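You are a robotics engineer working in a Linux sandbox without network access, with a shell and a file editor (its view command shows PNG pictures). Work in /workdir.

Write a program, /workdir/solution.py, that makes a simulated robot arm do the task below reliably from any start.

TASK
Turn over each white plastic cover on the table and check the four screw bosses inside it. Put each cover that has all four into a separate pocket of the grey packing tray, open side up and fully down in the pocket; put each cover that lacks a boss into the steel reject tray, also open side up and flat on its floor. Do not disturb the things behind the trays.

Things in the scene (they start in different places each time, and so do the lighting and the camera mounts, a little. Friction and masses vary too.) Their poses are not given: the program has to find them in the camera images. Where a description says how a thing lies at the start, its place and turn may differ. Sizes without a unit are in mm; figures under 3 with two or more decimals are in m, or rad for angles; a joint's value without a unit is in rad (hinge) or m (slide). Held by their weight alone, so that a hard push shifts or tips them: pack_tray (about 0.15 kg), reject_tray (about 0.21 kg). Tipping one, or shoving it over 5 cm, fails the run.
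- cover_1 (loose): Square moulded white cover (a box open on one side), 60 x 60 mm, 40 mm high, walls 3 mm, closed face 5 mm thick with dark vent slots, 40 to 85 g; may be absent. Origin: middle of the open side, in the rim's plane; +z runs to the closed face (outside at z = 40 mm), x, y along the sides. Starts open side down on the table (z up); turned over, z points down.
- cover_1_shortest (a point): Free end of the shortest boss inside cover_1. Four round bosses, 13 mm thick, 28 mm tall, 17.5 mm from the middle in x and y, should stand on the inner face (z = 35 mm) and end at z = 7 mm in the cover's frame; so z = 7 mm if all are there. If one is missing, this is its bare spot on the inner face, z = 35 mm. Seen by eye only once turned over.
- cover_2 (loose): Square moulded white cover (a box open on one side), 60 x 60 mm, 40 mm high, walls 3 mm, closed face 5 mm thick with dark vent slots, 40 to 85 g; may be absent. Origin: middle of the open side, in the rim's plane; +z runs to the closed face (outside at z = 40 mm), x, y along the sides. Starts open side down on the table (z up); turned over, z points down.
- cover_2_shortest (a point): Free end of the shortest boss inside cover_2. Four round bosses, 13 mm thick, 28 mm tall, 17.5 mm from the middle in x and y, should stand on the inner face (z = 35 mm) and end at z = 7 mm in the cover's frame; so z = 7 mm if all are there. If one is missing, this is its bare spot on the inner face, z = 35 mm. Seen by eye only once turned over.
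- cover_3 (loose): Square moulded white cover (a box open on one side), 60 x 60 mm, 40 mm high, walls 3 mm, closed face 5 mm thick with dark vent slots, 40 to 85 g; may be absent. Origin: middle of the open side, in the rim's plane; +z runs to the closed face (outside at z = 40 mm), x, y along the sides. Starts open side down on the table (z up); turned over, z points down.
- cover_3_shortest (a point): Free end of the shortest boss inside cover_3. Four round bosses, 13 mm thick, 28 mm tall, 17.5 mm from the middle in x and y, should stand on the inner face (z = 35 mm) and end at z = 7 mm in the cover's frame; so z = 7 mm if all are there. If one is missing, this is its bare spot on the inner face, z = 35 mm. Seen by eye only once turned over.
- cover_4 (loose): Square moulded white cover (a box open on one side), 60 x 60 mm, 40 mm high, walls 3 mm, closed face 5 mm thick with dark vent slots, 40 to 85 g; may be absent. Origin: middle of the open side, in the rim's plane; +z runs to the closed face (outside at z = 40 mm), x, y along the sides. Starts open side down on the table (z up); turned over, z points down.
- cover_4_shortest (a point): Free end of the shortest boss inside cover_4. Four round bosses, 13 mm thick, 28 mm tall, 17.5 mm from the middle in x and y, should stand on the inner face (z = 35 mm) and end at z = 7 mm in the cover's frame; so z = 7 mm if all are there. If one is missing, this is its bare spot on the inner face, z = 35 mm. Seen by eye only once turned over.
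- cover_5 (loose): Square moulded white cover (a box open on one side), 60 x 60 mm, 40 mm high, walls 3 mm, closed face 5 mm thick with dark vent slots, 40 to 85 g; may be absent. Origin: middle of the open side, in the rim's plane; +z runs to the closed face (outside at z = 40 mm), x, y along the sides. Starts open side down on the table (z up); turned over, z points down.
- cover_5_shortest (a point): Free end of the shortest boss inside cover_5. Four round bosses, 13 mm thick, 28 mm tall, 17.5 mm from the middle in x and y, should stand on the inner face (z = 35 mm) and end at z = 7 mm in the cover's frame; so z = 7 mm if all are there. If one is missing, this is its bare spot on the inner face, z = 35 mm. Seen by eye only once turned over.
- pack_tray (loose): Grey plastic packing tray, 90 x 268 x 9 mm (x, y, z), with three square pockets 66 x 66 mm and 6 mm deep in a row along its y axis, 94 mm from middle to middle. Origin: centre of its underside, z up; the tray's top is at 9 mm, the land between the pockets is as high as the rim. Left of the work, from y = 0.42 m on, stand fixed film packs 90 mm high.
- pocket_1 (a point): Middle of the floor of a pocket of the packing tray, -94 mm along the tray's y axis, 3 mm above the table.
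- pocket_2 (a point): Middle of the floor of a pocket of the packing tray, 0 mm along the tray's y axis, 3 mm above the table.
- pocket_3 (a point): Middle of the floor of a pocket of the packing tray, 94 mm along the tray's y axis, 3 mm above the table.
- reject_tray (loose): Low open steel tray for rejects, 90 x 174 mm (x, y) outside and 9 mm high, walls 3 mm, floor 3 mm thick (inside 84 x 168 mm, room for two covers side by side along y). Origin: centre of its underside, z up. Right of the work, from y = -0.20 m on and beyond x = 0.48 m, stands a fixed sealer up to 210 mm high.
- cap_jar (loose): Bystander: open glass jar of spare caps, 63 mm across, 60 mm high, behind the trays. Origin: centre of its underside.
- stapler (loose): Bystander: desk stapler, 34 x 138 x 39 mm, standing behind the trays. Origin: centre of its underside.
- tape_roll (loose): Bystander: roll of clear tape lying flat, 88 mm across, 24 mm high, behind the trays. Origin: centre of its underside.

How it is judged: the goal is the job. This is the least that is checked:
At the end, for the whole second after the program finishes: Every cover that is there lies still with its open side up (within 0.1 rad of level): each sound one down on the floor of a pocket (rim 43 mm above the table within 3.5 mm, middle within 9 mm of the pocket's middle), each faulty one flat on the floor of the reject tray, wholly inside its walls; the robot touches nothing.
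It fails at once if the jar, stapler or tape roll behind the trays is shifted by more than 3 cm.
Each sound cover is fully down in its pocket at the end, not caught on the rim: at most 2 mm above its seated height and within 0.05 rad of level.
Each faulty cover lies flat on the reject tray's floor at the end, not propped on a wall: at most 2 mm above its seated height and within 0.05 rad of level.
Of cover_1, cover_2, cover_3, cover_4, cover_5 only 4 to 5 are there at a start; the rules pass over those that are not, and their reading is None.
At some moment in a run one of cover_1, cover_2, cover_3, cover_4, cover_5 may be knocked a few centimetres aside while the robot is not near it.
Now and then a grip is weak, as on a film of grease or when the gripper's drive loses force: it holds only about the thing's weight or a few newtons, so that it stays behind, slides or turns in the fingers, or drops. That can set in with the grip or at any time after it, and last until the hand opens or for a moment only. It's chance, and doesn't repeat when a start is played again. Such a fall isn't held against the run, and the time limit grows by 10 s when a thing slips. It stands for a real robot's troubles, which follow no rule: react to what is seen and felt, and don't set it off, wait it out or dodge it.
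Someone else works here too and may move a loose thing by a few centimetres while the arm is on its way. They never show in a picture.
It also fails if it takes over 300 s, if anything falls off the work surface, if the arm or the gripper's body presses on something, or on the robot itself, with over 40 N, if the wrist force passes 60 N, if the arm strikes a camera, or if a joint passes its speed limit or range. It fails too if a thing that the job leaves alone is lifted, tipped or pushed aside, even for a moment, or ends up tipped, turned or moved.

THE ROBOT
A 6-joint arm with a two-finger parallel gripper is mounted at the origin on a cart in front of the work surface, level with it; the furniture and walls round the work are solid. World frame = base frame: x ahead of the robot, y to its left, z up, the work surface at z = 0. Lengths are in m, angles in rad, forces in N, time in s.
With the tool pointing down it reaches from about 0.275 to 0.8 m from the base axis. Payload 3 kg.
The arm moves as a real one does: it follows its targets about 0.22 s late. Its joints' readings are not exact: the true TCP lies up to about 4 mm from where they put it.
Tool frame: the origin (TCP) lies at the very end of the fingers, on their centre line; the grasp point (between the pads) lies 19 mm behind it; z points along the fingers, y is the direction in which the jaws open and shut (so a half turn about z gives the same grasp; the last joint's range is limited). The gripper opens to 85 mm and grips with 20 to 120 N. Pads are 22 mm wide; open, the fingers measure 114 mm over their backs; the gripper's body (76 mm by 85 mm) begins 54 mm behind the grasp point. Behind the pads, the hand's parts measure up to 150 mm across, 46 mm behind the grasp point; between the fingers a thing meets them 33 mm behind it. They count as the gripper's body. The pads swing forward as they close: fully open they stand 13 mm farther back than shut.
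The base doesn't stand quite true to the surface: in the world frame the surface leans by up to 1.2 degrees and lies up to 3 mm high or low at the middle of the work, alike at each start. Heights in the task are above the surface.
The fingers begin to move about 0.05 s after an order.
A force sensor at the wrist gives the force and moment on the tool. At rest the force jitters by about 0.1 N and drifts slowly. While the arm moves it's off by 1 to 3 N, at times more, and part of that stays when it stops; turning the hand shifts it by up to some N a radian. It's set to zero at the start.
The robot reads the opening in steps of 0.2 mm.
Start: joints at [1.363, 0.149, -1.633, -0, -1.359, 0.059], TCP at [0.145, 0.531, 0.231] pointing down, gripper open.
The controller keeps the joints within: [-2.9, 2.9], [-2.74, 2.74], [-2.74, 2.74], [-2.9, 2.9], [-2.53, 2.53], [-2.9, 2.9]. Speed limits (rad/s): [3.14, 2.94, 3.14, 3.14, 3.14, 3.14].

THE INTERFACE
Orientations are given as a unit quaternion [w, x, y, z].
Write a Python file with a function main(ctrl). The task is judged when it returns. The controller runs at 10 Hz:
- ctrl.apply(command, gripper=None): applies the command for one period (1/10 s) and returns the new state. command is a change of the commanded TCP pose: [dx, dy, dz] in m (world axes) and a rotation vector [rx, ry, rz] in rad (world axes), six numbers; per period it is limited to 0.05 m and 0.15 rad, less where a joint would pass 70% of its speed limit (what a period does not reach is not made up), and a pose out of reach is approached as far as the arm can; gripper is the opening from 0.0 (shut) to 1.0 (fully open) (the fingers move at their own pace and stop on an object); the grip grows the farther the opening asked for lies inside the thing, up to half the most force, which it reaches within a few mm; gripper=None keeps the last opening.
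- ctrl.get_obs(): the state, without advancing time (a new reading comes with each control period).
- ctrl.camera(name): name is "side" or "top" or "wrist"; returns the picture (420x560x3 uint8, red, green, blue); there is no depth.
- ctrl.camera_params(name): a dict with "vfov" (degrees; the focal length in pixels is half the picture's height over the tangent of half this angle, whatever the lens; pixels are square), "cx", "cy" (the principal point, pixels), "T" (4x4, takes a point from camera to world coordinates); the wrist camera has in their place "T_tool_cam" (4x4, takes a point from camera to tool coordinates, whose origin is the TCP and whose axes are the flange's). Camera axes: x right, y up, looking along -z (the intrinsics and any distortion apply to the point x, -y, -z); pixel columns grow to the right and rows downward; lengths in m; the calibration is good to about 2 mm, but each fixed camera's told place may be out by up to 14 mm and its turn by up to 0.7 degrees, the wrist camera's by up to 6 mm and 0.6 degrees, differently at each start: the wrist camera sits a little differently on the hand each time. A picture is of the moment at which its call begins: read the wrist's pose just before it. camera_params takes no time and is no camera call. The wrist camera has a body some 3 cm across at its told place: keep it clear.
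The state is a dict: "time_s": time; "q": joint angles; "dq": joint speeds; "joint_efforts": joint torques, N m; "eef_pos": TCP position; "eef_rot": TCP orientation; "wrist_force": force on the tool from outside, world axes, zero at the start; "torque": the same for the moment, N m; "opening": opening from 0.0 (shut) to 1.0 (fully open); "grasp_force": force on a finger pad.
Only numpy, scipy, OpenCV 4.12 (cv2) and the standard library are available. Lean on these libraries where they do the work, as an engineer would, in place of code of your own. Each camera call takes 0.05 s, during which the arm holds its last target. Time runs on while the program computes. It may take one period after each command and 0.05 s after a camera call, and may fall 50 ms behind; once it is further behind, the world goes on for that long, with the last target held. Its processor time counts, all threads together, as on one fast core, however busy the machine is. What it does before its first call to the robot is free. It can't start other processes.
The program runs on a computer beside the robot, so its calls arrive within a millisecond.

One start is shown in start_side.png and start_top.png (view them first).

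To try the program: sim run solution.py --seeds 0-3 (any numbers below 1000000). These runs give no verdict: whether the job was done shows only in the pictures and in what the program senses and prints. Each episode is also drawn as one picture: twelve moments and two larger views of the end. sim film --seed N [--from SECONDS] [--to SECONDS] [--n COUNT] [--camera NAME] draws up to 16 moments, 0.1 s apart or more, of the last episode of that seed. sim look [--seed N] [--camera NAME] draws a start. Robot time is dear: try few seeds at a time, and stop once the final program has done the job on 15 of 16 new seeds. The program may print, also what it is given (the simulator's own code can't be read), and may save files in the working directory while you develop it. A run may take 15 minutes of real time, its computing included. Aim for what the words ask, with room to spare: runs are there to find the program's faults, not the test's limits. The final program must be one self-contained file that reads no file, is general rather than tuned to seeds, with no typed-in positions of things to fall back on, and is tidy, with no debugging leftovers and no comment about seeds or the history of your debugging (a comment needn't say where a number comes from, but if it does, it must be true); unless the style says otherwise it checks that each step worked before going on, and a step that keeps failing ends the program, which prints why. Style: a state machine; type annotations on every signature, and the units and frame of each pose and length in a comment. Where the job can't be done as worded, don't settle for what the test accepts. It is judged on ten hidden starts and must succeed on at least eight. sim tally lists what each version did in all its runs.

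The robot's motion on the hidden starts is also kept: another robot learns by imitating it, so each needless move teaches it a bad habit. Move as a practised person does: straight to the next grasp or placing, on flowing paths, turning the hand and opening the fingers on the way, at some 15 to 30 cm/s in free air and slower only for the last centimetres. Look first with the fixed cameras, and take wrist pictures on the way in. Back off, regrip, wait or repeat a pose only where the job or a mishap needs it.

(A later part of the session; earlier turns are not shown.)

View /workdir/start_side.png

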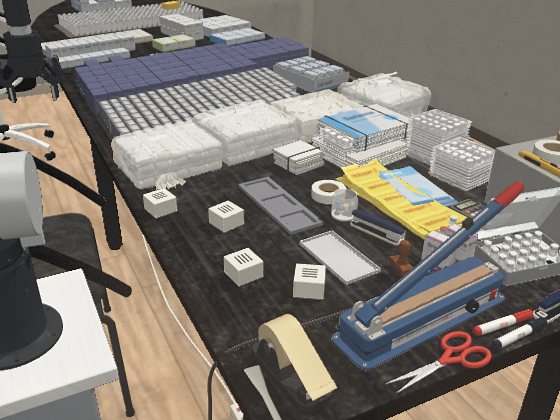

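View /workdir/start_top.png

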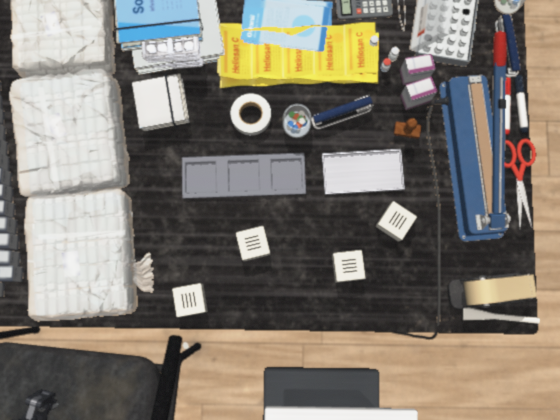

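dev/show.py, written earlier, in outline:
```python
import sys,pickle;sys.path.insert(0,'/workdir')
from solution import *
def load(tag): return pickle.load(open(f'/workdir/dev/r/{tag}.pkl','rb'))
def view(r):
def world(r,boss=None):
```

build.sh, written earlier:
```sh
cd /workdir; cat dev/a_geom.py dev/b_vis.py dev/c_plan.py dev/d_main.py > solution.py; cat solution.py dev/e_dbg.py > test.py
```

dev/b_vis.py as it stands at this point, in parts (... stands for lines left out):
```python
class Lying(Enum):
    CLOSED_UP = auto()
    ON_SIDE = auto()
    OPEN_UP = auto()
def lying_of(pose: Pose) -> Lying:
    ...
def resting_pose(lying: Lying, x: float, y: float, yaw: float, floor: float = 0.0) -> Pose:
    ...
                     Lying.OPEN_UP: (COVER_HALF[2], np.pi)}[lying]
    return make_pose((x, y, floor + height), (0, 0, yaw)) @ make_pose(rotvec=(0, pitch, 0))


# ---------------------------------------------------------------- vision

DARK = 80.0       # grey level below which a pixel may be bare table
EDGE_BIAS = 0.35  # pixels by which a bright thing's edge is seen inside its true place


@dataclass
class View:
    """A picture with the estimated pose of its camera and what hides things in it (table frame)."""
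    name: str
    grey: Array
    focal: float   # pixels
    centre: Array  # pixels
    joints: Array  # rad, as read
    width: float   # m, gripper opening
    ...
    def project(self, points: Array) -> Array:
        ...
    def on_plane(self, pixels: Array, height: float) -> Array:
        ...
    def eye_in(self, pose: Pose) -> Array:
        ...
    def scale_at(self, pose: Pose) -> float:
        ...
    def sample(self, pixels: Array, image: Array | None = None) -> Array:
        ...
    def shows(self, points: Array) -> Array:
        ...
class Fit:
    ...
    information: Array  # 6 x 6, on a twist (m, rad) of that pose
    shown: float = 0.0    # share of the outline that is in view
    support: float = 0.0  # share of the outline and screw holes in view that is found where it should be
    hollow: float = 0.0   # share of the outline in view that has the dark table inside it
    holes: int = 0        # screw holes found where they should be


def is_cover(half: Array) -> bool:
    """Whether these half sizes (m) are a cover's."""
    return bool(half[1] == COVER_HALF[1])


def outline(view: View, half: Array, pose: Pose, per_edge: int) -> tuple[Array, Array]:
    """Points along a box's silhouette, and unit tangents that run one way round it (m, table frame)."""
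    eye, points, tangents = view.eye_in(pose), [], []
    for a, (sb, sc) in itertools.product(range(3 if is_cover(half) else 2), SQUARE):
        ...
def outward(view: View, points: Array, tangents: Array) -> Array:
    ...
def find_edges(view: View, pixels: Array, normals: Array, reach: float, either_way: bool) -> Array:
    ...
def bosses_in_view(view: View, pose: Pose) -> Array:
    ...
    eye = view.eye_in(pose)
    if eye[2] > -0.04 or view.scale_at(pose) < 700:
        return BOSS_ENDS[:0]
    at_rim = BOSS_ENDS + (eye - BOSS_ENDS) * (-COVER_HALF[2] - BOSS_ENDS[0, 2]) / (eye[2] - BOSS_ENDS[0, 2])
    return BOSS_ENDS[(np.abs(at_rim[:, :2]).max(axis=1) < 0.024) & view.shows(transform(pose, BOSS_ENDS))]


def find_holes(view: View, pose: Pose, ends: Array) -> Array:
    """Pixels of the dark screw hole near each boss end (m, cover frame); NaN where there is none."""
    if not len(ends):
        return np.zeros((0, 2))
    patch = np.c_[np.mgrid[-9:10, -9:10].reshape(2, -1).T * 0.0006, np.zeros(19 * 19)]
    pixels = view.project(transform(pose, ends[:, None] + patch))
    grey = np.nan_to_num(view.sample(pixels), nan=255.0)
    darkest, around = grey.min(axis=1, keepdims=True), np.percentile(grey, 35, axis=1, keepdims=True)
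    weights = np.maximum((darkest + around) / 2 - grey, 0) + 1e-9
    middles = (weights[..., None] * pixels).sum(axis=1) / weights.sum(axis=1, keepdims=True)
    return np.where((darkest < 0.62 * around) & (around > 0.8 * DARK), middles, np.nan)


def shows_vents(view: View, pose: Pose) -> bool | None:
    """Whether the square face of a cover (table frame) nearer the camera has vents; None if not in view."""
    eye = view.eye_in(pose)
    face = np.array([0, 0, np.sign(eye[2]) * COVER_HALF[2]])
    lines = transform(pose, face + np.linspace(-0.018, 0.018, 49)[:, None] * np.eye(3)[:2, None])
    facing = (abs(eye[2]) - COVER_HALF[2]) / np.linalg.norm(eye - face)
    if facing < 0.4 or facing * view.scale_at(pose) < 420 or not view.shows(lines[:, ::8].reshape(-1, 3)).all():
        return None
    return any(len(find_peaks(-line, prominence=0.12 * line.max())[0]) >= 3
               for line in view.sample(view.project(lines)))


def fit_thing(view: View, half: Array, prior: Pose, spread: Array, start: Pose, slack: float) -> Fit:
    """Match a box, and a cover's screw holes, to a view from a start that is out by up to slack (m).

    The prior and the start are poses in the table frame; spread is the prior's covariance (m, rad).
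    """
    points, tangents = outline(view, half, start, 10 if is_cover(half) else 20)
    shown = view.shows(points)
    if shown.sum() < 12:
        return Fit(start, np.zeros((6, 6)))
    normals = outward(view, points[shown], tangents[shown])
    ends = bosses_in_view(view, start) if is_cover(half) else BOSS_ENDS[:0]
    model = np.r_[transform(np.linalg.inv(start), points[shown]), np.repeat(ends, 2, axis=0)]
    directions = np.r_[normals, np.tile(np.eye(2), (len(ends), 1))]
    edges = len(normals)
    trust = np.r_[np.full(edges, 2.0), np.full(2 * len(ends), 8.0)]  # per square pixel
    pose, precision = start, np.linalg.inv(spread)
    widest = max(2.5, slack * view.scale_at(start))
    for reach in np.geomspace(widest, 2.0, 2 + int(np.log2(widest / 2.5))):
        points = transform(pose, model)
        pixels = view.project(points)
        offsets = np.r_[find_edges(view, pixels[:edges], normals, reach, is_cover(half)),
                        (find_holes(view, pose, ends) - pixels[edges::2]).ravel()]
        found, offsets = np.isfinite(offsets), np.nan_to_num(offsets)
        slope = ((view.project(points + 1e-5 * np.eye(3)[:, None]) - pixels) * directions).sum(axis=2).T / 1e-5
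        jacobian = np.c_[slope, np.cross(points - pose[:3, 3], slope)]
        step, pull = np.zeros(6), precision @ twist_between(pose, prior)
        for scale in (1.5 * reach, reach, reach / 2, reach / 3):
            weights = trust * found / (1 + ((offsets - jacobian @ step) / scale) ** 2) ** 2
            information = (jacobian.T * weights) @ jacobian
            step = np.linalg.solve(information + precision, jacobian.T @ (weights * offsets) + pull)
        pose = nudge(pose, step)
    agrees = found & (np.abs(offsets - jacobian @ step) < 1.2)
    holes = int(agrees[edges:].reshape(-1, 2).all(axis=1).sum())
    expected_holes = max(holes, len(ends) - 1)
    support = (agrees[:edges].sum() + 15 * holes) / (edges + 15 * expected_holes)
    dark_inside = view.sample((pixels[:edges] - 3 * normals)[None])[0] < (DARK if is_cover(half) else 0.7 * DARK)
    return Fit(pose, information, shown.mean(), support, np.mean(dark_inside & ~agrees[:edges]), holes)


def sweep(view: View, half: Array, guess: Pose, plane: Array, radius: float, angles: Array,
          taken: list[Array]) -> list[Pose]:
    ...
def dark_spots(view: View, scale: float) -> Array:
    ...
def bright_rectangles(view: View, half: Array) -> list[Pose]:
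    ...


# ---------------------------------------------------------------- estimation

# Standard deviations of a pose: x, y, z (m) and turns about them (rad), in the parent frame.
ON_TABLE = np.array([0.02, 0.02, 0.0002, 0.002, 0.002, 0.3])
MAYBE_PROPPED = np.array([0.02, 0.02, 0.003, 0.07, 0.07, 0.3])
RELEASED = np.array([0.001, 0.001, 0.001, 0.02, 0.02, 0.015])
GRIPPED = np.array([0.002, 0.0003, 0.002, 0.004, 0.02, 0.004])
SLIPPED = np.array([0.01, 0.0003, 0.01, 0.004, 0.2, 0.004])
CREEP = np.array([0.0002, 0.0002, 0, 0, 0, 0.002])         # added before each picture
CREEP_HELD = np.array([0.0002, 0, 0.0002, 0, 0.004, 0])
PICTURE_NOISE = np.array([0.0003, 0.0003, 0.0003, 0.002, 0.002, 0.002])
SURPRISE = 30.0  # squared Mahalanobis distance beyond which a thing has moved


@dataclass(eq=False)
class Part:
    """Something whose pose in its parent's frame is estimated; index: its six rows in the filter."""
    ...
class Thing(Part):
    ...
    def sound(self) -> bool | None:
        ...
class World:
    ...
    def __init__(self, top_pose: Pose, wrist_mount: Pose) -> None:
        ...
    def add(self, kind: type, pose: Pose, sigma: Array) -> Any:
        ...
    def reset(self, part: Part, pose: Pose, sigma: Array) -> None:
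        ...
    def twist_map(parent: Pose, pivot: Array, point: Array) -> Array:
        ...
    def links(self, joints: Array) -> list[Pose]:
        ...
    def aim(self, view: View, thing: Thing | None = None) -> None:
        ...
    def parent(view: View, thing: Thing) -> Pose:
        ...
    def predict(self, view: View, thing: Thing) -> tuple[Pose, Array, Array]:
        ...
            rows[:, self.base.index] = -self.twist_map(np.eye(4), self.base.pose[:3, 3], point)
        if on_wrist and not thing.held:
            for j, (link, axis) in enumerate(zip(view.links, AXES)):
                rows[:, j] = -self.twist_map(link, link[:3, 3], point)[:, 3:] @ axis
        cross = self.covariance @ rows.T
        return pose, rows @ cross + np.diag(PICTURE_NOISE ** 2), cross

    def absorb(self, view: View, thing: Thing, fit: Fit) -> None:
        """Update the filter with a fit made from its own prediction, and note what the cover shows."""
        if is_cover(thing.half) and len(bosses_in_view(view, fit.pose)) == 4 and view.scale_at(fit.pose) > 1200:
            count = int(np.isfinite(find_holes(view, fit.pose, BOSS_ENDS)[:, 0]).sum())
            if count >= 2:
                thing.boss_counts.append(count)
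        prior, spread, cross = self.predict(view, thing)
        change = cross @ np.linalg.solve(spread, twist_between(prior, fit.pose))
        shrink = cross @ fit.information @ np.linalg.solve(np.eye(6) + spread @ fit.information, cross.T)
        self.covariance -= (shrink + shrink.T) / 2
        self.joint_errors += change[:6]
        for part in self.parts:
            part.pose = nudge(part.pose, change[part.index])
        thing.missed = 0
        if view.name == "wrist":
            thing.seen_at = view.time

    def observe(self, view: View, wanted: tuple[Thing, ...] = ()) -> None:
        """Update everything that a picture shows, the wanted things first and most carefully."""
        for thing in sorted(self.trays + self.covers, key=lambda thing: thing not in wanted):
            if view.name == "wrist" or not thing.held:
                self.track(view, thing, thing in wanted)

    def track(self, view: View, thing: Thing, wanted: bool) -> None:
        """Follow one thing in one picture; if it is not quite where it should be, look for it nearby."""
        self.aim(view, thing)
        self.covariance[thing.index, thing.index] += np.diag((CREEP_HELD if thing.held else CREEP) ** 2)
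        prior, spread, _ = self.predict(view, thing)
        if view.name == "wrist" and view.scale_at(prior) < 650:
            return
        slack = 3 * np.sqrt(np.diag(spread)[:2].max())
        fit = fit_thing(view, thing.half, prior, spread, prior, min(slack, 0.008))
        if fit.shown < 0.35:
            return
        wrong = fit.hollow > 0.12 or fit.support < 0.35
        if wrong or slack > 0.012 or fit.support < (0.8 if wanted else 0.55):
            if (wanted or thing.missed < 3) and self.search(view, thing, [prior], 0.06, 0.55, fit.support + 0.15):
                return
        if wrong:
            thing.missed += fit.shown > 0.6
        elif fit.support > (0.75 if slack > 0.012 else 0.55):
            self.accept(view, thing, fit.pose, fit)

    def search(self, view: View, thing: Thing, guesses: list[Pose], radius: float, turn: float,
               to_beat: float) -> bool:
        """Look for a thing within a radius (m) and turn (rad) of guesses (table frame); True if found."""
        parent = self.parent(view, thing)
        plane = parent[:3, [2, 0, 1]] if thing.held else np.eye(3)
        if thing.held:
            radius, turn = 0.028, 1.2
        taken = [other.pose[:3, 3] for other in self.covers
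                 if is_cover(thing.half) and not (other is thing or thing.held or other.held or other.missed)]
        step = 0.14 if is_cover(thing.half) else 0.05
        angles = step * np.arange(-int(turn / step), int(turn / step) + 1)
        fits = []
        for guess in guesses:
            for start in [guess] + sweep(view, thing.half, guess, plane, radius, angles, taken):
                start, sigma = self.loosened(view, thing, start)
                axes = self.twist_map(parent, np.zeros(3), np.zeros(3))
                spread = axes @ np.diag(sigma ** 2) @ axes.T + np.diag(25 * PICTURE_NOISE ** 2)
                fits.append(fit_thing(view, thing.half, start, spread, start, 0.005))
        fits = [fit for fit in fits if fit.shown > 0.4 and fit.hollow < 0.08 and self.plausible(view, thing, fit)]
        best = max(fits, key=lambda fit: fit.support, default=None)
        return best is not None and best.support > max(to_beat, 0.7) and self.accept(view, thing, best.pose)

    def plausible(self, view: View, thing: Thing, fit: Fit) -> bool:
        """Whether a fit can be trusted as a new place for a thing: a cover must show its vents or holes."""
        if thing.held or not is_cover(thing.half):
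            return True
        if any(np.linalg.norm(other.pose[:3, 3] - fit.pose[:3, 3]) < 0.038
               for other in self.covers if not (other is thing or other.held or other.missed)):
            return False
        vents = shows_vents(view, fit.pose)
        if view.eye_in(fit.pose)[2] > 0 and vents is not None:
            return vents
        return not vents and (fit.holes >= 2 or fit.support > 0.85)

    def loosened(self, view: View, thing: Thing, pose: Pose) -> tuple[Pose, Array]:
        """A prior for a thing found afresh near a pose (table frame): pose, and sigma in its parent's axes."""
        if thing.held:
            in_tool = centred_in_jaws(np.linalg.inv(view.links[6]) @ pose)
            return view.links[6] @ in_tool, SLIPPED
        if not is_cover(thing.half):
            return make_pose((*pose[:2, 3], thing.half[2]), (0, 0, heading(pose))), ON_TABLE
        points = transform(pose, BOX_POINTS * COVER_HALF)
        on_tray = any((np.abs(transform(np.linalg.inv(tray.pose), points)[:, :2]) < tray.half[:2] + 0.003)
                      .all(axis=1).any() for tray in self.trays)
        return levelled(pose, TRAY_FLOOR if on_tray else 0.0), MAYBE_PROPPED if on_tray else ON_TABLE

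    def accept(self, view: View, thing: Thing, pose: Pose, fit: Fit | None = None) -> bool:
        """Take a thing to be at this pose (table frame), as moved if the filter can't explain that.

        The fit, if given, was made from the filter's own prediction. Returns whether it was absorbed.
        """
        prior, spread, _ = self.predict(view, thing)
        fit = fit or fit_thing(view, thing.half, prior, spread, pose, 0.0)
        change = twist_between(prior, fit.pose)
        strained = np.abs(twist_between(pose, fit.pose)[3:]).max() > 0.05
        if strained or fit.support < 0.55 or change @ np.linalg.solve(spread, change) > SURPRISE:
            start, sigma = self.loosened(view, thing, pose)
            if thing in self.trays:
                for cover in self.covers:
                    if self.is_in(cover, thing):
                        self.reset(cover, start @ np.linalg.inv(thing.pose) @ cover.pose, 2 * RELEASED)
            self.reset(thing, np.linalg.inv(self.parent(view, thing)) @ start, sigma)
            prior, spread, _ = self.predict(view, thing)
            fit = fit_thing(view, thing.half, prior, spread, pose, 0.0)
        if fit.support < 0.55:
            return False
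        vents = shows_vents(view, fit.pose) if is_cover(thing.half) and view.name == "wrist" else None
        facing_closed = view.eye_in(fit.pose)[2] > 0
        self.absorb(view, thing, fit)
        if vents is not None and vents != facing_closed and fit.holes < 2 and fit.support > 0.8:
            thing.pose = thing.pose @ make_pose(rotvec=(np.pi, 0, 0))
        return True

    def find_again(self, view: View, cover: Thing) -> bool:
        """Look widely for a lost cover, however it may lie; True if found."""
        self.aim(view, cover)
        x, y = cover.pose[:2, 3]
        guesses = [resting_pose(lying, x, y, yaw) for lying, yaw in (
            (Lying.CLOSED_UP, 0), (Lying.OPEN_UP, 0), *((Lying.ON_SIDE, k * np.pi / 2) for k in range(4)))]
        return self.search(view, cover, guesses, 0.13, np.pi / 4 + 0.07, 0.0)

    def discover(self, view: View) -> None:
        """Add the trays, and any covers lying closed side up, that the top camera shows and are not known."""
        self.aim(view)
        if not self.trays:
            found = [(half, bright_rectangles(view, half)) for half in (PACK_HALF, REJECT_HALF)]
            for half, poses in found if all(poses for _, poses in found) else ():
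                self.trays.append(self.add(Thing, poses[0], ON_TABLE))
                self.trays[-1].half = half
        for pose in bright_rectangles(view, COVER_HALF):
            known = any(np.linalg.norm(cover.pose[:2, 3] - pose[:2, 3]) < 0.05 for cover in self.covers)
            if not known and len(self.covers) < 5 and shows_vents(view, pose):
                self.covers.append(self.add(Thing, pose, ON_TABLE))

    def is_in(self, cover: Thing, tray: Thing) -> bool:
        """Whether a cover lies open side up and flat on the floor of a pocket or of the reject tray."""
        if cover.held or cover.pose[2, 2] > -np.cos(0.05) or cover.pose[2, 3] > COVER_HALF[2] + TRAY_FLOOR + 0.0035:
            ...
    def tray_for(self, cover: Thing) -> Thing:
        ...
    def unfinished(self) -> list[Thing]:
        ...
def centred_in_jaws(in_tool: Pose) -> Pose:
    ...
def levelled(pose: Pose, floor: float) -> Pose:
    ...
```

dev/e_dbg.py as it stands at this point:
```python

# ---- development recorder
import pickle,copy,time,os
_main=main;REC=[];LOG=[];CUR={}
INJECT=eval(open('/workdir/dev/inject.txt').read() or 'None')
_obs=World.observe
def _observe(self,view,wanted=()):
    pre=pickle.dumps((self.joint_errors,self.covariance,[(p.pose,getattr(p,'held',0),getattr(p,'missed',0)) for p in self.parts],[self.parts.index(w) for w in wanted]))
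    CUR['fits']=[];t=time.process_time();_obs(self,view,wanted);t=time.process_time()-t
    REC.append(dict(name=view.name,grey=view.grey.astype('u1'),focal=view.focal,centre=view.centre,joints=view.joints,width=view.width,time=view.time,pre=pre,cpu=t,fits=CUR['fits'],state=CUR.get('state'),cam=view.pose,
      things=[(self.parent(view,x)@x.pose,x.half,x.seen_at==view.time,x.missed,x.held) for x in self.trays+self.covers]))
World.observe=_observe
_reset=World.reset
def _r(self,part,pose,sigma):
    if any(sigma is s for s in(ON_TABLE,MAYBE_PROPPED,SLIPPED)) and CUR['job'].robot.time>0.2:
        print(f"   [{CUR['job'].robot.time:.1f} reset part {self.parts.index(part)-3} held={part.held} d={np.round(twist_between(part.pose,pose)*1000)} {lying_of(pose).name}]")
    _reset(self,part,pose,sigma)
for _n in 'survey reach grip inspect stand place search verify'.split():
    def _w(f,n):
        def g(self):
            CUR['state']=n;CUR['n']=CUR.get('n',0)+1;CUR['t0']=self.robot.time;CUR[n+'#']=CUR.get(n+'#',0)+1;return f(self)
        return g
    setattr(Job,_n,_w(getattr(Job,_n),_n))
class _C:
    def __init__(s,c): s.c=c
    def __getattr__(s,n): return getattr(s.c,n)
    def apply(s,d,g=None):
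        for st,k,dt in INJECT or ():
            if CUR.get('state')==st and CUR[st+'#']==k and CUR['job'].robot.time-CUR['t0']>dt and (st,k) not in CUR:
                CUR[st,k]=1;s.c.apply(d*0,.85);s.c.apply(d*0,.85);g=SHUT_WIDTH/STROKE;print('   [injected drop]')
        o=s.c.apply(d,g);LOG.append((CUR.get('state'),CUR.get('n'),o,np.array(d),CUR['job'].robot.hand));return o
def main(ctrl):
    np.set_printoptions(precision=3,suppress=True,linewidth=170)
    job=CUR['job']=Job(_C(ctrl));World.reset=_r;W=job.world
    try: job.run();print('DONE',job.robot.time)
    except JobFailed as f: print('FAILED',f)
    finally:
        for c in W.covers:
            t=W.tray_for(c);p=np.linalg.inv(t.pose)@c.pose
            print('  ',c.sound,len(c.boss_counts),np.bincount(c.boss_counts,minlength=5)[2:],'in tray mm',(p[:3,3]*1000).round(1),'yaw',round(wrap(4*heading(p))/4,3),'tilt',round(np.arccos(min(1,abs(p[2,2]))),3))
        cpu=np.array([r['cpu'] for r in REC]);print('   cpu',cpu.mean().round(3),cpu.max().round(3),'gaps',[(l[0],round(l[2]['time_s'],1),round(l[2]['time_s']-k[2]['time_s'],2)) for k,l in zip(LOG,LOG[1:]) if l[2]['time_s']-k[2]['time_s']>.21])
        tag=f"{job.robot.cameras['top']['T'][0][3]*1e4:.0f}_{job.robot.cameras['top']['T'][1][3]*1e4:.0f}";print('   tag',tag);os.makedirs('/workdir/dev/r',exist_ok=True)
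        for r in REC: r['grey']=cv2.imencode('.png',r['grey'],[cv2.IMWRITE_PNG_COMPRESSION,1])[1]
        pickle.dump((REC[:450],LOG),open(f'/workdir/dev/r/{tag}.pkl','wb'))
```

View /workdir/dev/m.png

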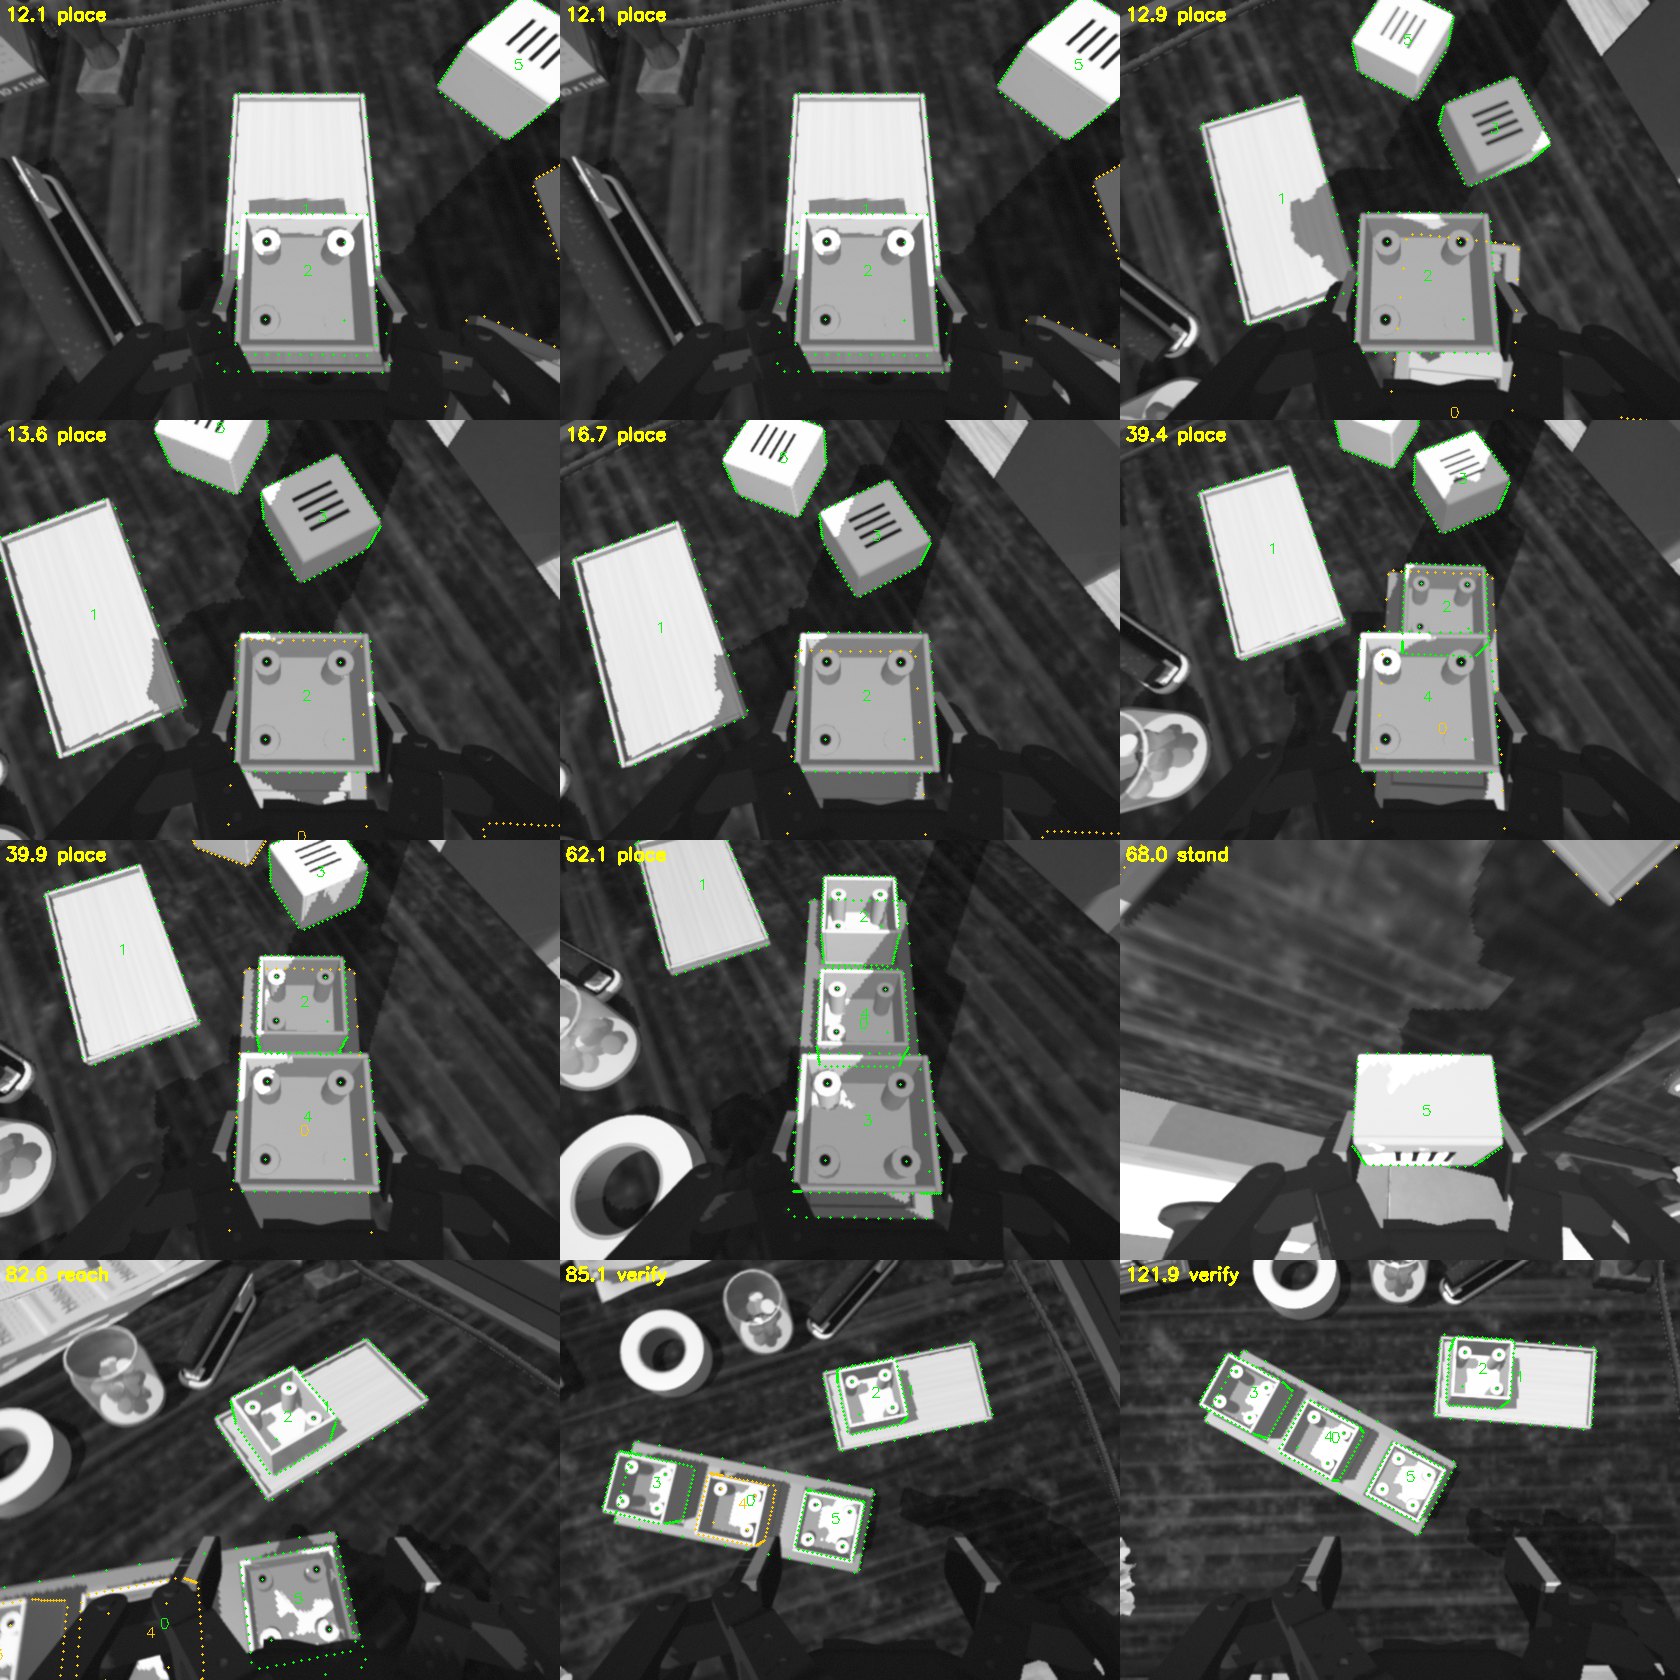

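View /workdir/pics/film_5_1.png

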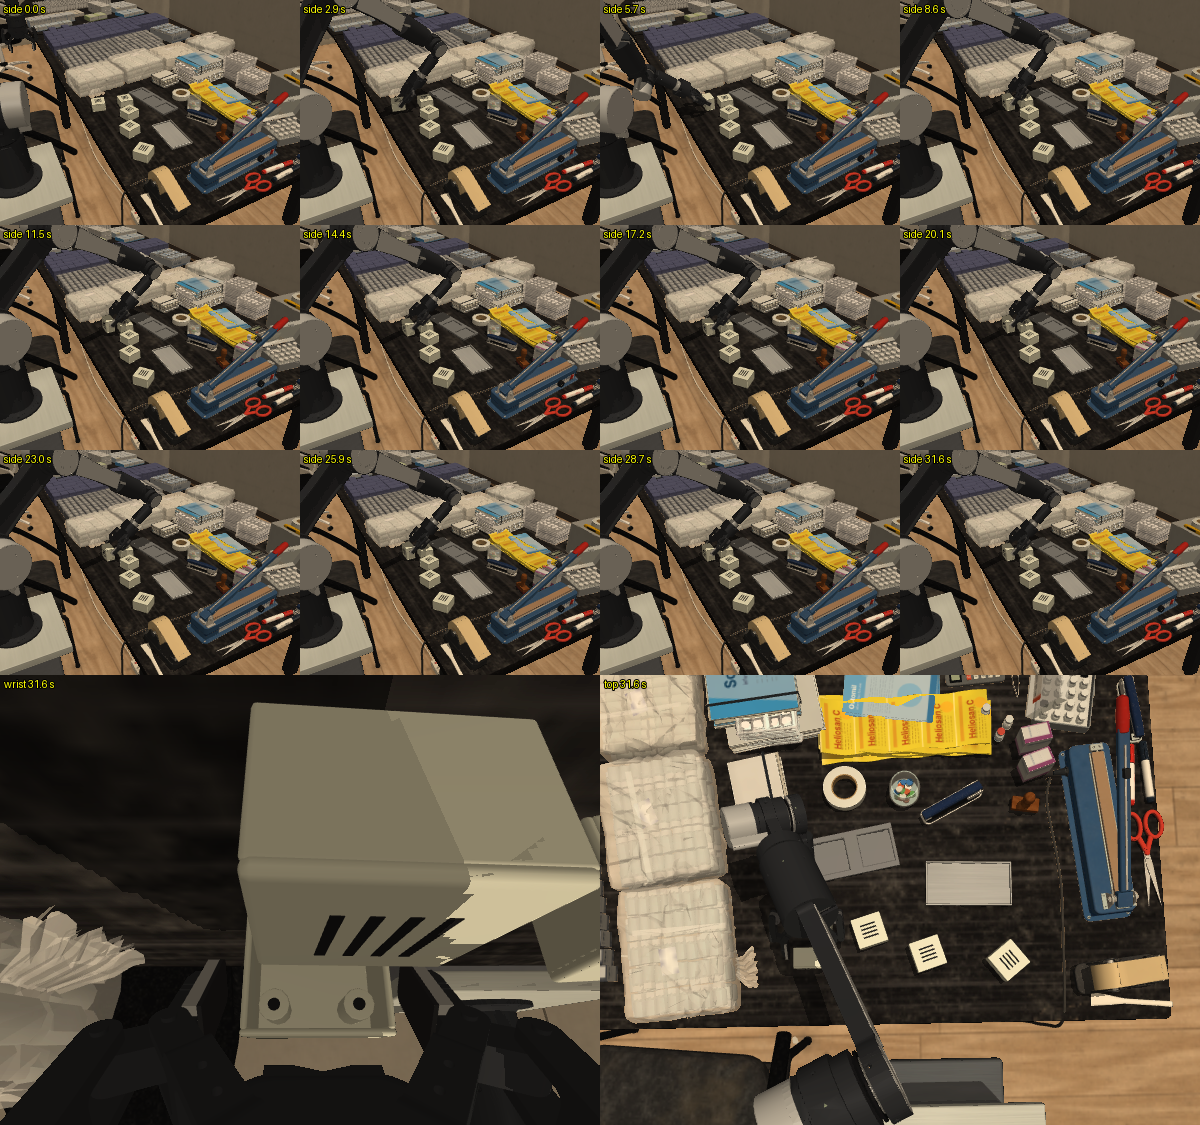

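```bash
cd /workdir; cat > dev/holes.py <<'E'
from show import *
REC,LOG=load('s2');rows=[];tiles=[]
for r in REC:
    if r['name']!='wrist':continue
    v=view(r);v.blockers=[(make_pose((9,9,9)),np.ones(3)*.1)]
    for k,(p,h,seen,miss,held) in enumerate(r['things']):
        if seen and is_cover(h) and held and len(bosses_in_view(v,p))==4:
            g=np.c_[np.mgrid[-12:13,-12:13].reshape(2,-1).T*.0006,np.zeros(625)]
            t=v.sample(v.project(transform(p,BOSS_ENDS[:,None]+g))).reshape(4,25,25);f=np.isfinite(find_holes(v,p,BOSS_ENDS)[:,0])
            t=t.copy();t[f,:3,:3]=0;t[f,1,1]=255
            tiles.append(np.hstack(t))
tiles=tiles[:96]
im=np.hstack([np.pad(np.vstack(tiles[i:i+16]),((0,0),(0,8))) for i in range(0,len(tiles)-15,16)])
cv2.imwrite('/workdir/dev/m.png',cv2.resize(im,None,fx=2.5,fy=2.5).astype('u1'))
E
cd dev; python3 holes.py
```

View /workdir/dev/m.png

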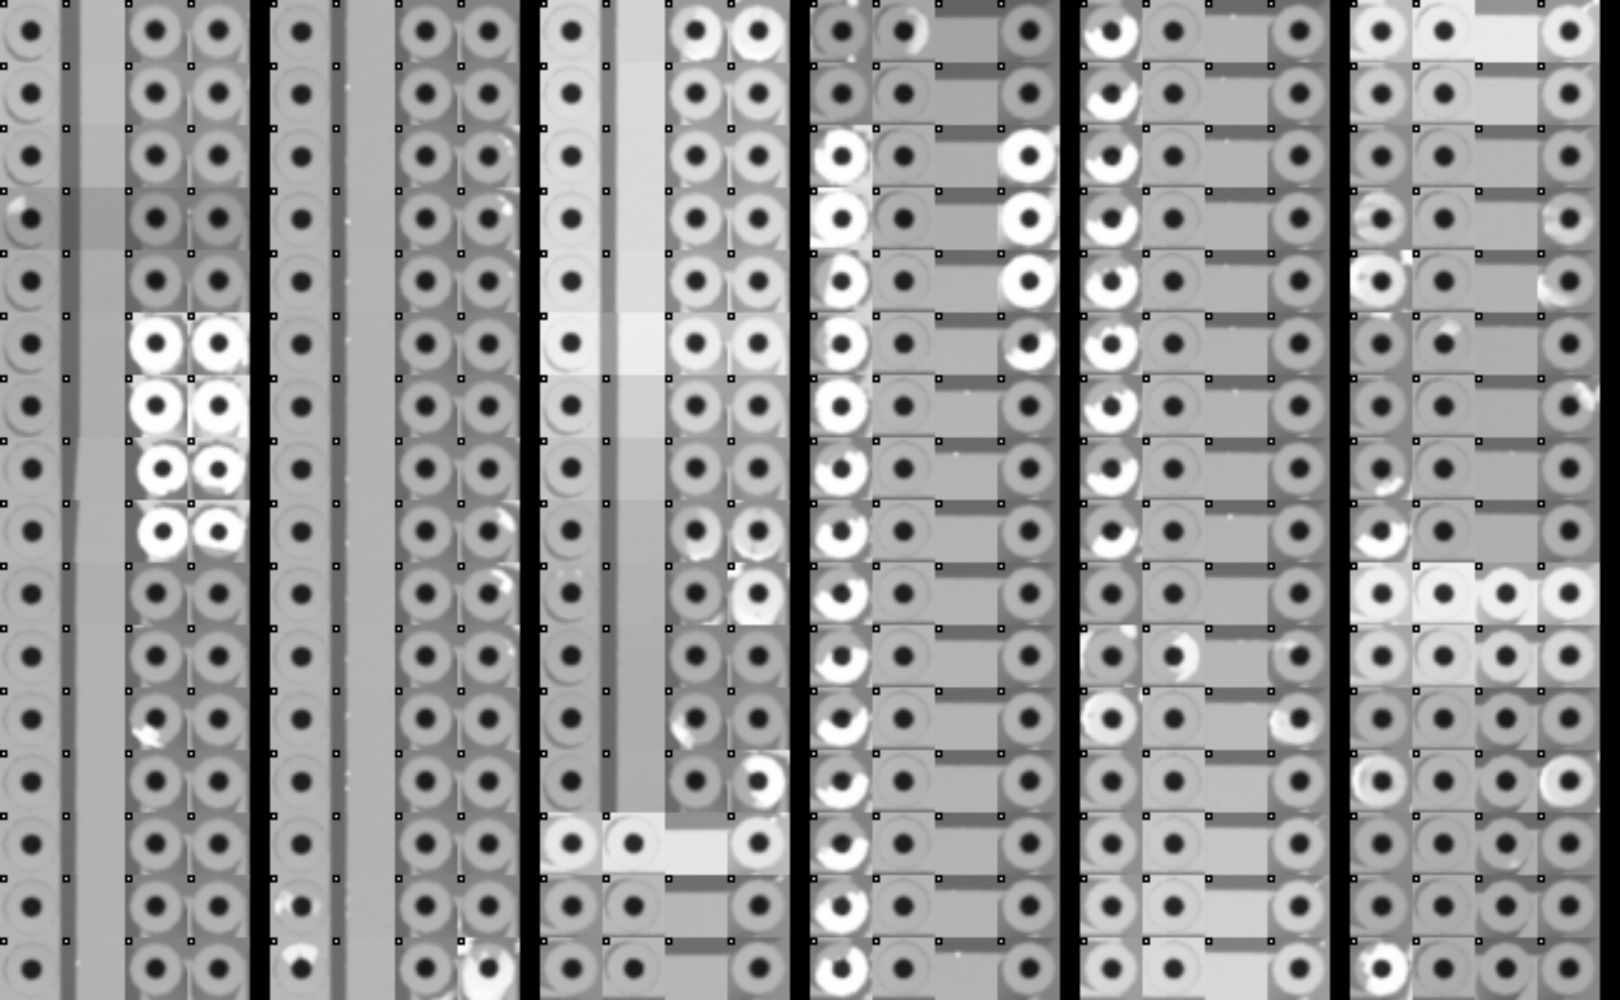

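```bash
cd /workdir; python3 - <<'E'
s=open('dev/b_vis.py').read()
a=s.index("def find_holes");b=s.index("def shows_vents")
s=s[:a]+'''def find_holes(view: View, pose: Pose, ends: Array) -> Array:
    """Pixels of the screw hole (dark, with white all round) near each boss end (m, cover frame), or NaN."""
    if not len(ends):
        return np.zeros((0, 2))
    pixels = view.project(transform(pose, ends[:, None] + HOLE_PATCH.reshape(-1, 3)))
    grey = np.nan_to_num(view.sample(pixels)).reshape(-1, len(HOLE_PATCH))
    ring = cv2.erode(grey, HOLE_RING)
    depth = np.where(ring > 0.8 * DARK, 1 - grey / (ring + 1), 0).reshape(len(ends), -1) * HOLE_WINDOW.ravel()
    deepest = depth.max(axis=1, keepdims=True)
    weights = np.maximum(depth - deepest / 2, 0) + 1e-9
    middles = (weights[..., None] * pixels).sum(axis=1) / weights.sum(axis=1, keepdims=True)
    return np.where(deepest > 0.3, middles, np.nan)


'''+s[b:]
s=s.replace('''inside its true place
''','''inside its true place
# Grid (m, cover frame) sampled round a boss end, the part of it searched, and a ring on the boss's face.
HOLE_PATCH = 0.0006 * np.mgrid[-15:16, -15:16, :1][:, :, :, 0].transpose(1, 2, 0)
HOLE_WINDOW = np.abs(HOLE_PATCH).max(axis=2) < 0.005
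HOLE_RING = cv2.circle(np.zeros((15, 15), np.uint8), (7, 7), 7, 1)
''')
a=s.index("    def absorb");b=s.index("    def find_again")
s=s[:a]+'''    def absorb(self, view: View, thing: Thing, fit: Fit) -> None:
        """Update the filter with a fit made from its own prediction."""
        prior, spread, cross = self.predict(view, thing)
        change = cross @ np.linalg.solve(spread, twist_between(prior, fit.pose))
        shrink = cross @ fit.information @ np.linalg.solve(np.eye(6) + spread @ fit.information, cross.T)
        self.covariance -= (shrink + shrink.T) / 2
        self.joint_errors += change[:6]
        for part in self.parts:
            part.pose = nudge(part.pose, change[part.index])
        thing.missed = 0
        if view.name == "wrist":
            thing.seen_at = view.time

    @staticmethod
    def read_cover(view: View, cover: Thing, fit: Fit) -> None:
        """Count a cover's bosses if they are all in view, and note if it lies the other way round."""
        if fit.holes >= 2:
            if len(bosses_in_view(view, fit.pose)) == 4 and view.scale_at(fit.pose) > 1200:
                cover.boss_counts.append(fit.holes + fit.stray_holes)
        elif view.name == "wrist" and fit.support > 0.8:
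            vents = shows_vents(view, fit.pose)
            if vents is not None and vents != (view.eye_in(fit.pose)[2] > 0):
                cover.pose = cover.pose @ make_pose(rotvec=(np.pi, 0, 0))

    def observe(self, view: View, wanted: tuple[Thing, ...] = ()) -> None:
        """Update everything that a picture shows, the wanted things first and most carefully."""
        for thing in sorted(self.trays + self.covers, key=lambda thing: thing not in wanted):
            if view.name == "wrist" or not (thing.held or thing.boss_counts):
                self.track(view, thing, thing in wanted)

    def track(self, view: View, thing: Thing, wanted: bool) -> None:
        """Follow one thing in one picture; if it is not quite where it should be, look for it nearby."""
        self.aim(view, thing)
        prior, spread, _ = self.predict(view, thing)
        if view.name == "wrist" and view.scale_at(prior) < 700:
            return
        slack = 3 * np.sqrt(np.diag(spread)[:2].max())
        fit = fit_thing(view, thing.half, prior, spread, prior, min(slack, 0.008))
        if fit.shown < (0.35 if is_cover(thing.half) else 0.15) and fit.holes < 2:
            return
        self.covariance[thing.index, thing.index] += np.diag((CREEP_HELD if thing.held else CREEP) ** 2)
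        wrong = fit.holes < 2 and (fit.hollow > 0.12 or fit.support < 0.35)
        doubtful = fit.holes < 3 and (slack > 0.012 or fit.support < (0.8 if wanted else 0.55))
        if (wrong or doubtful) and (wanted or thing.missed < 3) and fit.shown > 0.3:
            if self.search(view, thing, [prior], 0.06, 0.55, fit.support + 0.15):
                return
        if wrong:
            thing.missed += fit.shown > 0.5
        elif fit.support > (0.75 if slack > 0.012 else 0.55):
            self.accept(view, thing, fit)

    def search(self, view: View, thing: Thing, guesses: list[Pose], radius: float, turn: float,
               to_beat: float) -> bool:
        """Look for a thing within a radius (m) and turn (rad) of guesses (table frame); True if found."""
        plane = view.links[6][:3, [2, 0, 1]] if thing.held else np.eye(3)
        if thing.held:
            radius, turn = 0.028, 1.2
        taken = self.other_covers(thing) if is_cover(thing.half) and not thing.held else []
        step = 0.14 if is_cover(thing.half) else 0.05
        angles = step * np.arange(-int(turn / step), int(turn / step) + 1)
        starts = [start for guess in guesses for start in sweep(view, thing.half, guess, plane, radius, angles, taken)]
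        fits = [self.fit_afresh(view, thing, start) for start in starts + guesses[:1]]
        best = max((fit for fit in fits if self.plausible(view, thing, fit)), key=lambda fit: fit.support, default=None)
        if best is None or best.support < max(to_beat, 0.7):
            return False
        prior, spread, _ = self.predict(view, thing)
        change = twist_between(prior, best.pose)
        if change @ np.linalg.solve(spread + np.diag(25 * PICTURE_NOISE ** 2), change) > SURPRISE:
            self.restart(view, thing, best)
            prior, spread, _ = self.predict(view, thing)
        self.accept(view, thing, fit_thing(view, thing.half, prior, spread, best.pose, 0.0))
        return True

    def other_covers(self, cover: Thing) -> list[Array]:
        """Middles (m, table frame) of the other covers whose places are known."""
        return [other.pose[:3, 3] for other in self.covers if not (other is cover or other.held or other.missed)]

    def fit_afresh(self, view: View, thing: Thing, start: Pose) -> Fit:
        """Fit a thing near a pose (table frame) whatever the filter says: flat, unless it is clearly propped."""
        axes, fits = self.twist_map(self.parent(view, thing), np.zeros(3), np.zeros(3)), []
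        start, sigmas = self.fresh_priors(view, thing, start)
        for sigma in sigmas:
            spread = axes @ np.diag(sigma ** 2) @ axes.T + np.diag(4 * PICTURE_NOISE ** 2)
            fits.append(fit_thing(view, thing.half, start, spread, start, 0.005))
            fits[-1].sigma = sigma
        return fits[-1] if fits[-1].support > fits[0].support + 0.12 else fits[0]

    def fresh_priors(self, view: View, thing: Thing, pose: Pose) -> tuple[Pose, list[Array]]:
        """How a thing would rest near a pose (table frame), and the sigmas (parent's axes) that may apply."""
        if thing.held:
            return view.links[6] @ centred_in_jaws(np.linalg.inv(view.links[6]) @ pose), [SLIPPED]
        if not is_cover(thing.half):
            return make_pose((*pose[:2, 3], thing.half[2]), (0, 0, heading(pose))), [FLAT]
        points = transform(pose, BOX_POINTS * COVER_HALF)
        on_tray = any((np.abs(transform(np.linalg.inv(tray.pose), points)[:, :2]) < tray.half[:2]).all(axis=1).any()
                      for tray in self.trays)
        return (levelled(pose, TRAY_FLOOR), [FLAT, PROPPED]) if on_tray else (levelled(pose, 0.0), [FLAT])

    def plausible(self, view: View, thing: Thing, fit: Fit) -> bool:
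        """Whether a fit can be trusted as a thing's new place: a loose cover must show its vents or holes."""
        if fit.shown < 0.3 or fit.hollow > 0.08:
            return False
        if not is_cover(thing.half):
            return True
        vents = shows_vents(view, fit.pose)
        if not thing.held and any(np.linalg.norm(place - fit.pose[:3, 3]) < 0.038 for place in self.other_covers(thing)):
            return False
        if view.eye_in(fit.pose)[2] > 0 and vents is not None:
            return vents
        return not vents and (fit.holes >= 2 or (fit.support > 0.85 and fit.shown > 0.6))

    def restart(self, view: View, thing: Thing, fit: Fit) -> None:
        """Take a thing to have moved to a fresh fit; the covers in a tray go with it."""
        start = self.fresh_priors(view, thing, fit.pose)[0]
        for cover in self.covers if thing in self.trays else ():
            if self.is_in(cover, thing):
                self.reset(cover, start @ np.linalg.inv(thing.pose) @ cover.pose, RELEASED * [2, 2, 1, 1, 1, 2])
        self.reset(thing, np.linalg.inv(self.parent(view, thing)) @ start, fit.sigma)

    def accept(self, view: View, thing: Thing, fit: Fit) -> None:
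        """Use a fit made from the filter's prediction; if that can't explain it, the thing has moved."""
        prior, spread, _ = self.predict(view, thing)
        change = twist_between(prior, fit.pose)
        if change @ np.linalg.solve(spread, change) > SURPRISE:
            fresh = self.fit_afresh(view, thing, fit.pose)
            if fresh.support < 0.7:
                return
            self.restart(view, thing, fresh)
            prior, spread, _ = self.predict(view, thing)
            fit = fit_thing(view, thing.half, prior, spread, fresh.pose, 0.0)
        self.absorb(view, thing, fit)
        if is_cover(thing.half):
            self.read_cover(view, thing, fit)

'''+s[b:]
s=s.replace("""should be


def is_cover""","""should be
    stray_holes: int = 0  # and those found a little off
    sigma: Array | None = None  # of the prior, for a fit made afresh


def is_cover""")
s=s.replace("np.mean(dark_inside & ~agrees[:edges]), holes)","np.mean(dark_inside & ~agrees[:edges]),\n               holes, int(found[edges::2].sum()) - holes)")
s=s.replace("ON_TABLE","FLAT").replace("MAYBE_PROPPED","PROPPED")
s=s.replace("RELEASED = np.array([0.001, 0.001, 0.001, 0.02, 0.02, 0.015])","RELEASED = np.array([0.001, 0.001, 0.0003, 0.003, 0.003, 0.015])")
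s=s.replace("PICTURE_NOISE = np.array([0.0003, 0.0003, 0.0003, 0.002, 0.002, 0.002])","PICTURE_NOISE = np.array([0.0004, 0.0004, 0.0005, 0.003, 0.003, 0.003])")
open('dev/b_vis.py','w').write(s)
for f in('dev/d_main.py','dev/e_dbg.py','dev/show.py','dev/plan_test.py'):
    s=open(f).read().replace("ON_TABLE","FLAT").replace("MAYBE_PROPPED","PROPPED");open(f,'w').write(s)
E
sh dev/build.sh
cat > dev/replay.py <<'E'
from show import *
import time,solution
def replay(tag,verbose=True,shots=()):
    REC,LOG=load(tag);W,_=world(REC[0]);st=[];now=[0];ims=[]
    def restart(view,t,fit):
        d=twist_between(W.parent(view,t)@t.pose,fit.pose)*1000
        if verbose:print(f"  {view.time:.1f} {now[0]} restart {W.parts.index(t)-3} held={t.held} d={d.round()} sup={fit.support:.2f} sh={fit.shown:.2f} holes={fit.holes} {'PROPPED' if fit.sigma is PROPPED else ''}")
        World.restart(W,view,t,fit)
    def accept(view,t,fit):
        p,s,_=W.predict(view,t);c=twist_between(p,fit.pose);st.append((c@np.linalg.solve(s,c),fit.support,t.held,is_cover(t.half)));World.accept(W,view,t,fit)
    W.restart=restart;W.accept=accept;cpu=[]
    for r in REC:
        W0,wanted=world(r);now[0]=r['state']
        for a,b in zip(W.covers,W0.covers):
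            if a.held!=b.held:
                a.held=b.held;a.missed=b.missed;W.reset(a,b.pose,GRIPPED if b.held else RELEASED)
        v=view(r);t0=time.process_time();m=[t.missed for t in W.trays+W.covers]
        W.observe(v,tuple(W.parts[W0.parts.index(w)] for w in wanted));cpu.append(time.process_time()-t0)
        if verbose:
            ms=[k for k,t in enumerate(W.trays+W.covers) if t.missed>m[k]]
            if ms: print(f"  {v.time:.1f} {r['state']} missed {ms}")
        if any(abs(v.time-s)<.06 for s in shots): ims.append(draw(r,[(W.parent(v,x)@x.pose,x.half,x.seen_at==v.time,x.missed,x.held) for x in W.trays+W.covers]))
    st=np.array(st);print(tag,'maha',np.percentile(st[:,0],[50,90,99]),'support',np.percentile(st[:,1],[5,25,50]),'cpu',np.mean(cpu).round(3),np.max(cpu).round(3))
    print('  ',[np.bincount(c.boss_counts,minlength=5)[2:] for c in W.covers],W.joint_errors,W.base.pose[2])
    if ims:
        while len(ims)%3: ims.append(ims[0]*0)
        cv2.imwrite('/workdir/dev/m.png',np.vstack([np.hstack(ims[i:i+3]) for i in range(0,len(ims),3)]))
if __name__=='__main__': replay(sys.argv[1],shots=[float(x) for x in sys.argv[2:]])
E
cd dev; export OPENBLAS_NUM_THREADS=1; python3 replay.py s2
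```

```text
  9.3 place restart 3 held=False d=[ 17.  -9.  -0.   1.  -1. -15.] sup=0.96 sh=0.95 holes=0 
  39.1 place missed [2]
  68.0 stand restart 5 held=True d=[  3.   1.  -5.  54. -94.   0.] sup=1.00 sh=0.70 holes=0 
  69.0 stand restart 4 held=False d=[-1.  4. -0.  3. -4. -9.] sup=0.84 sh=0.63 holes=2 
  83.0 reach missed [5]
  119.7 reach restart 5 held=False d=[  1.  -1.   4. -75. -32.  -6.] sup=0.86 sh=0.77 holes=2 PROPPED
s2 maha [0.792 3.035 8.313] support [0.801 0.937 1.   ] cpu 0.026 0.224
   [array([  1, 137,   0]), array([ 0,  0, 11]), array([ 0, 68,  0]), array([ 0,  1, 61])] [-0.003  0.     0.002  0.002 -0.     0.002] [-0.002  0.009  1.    -0.001]
```

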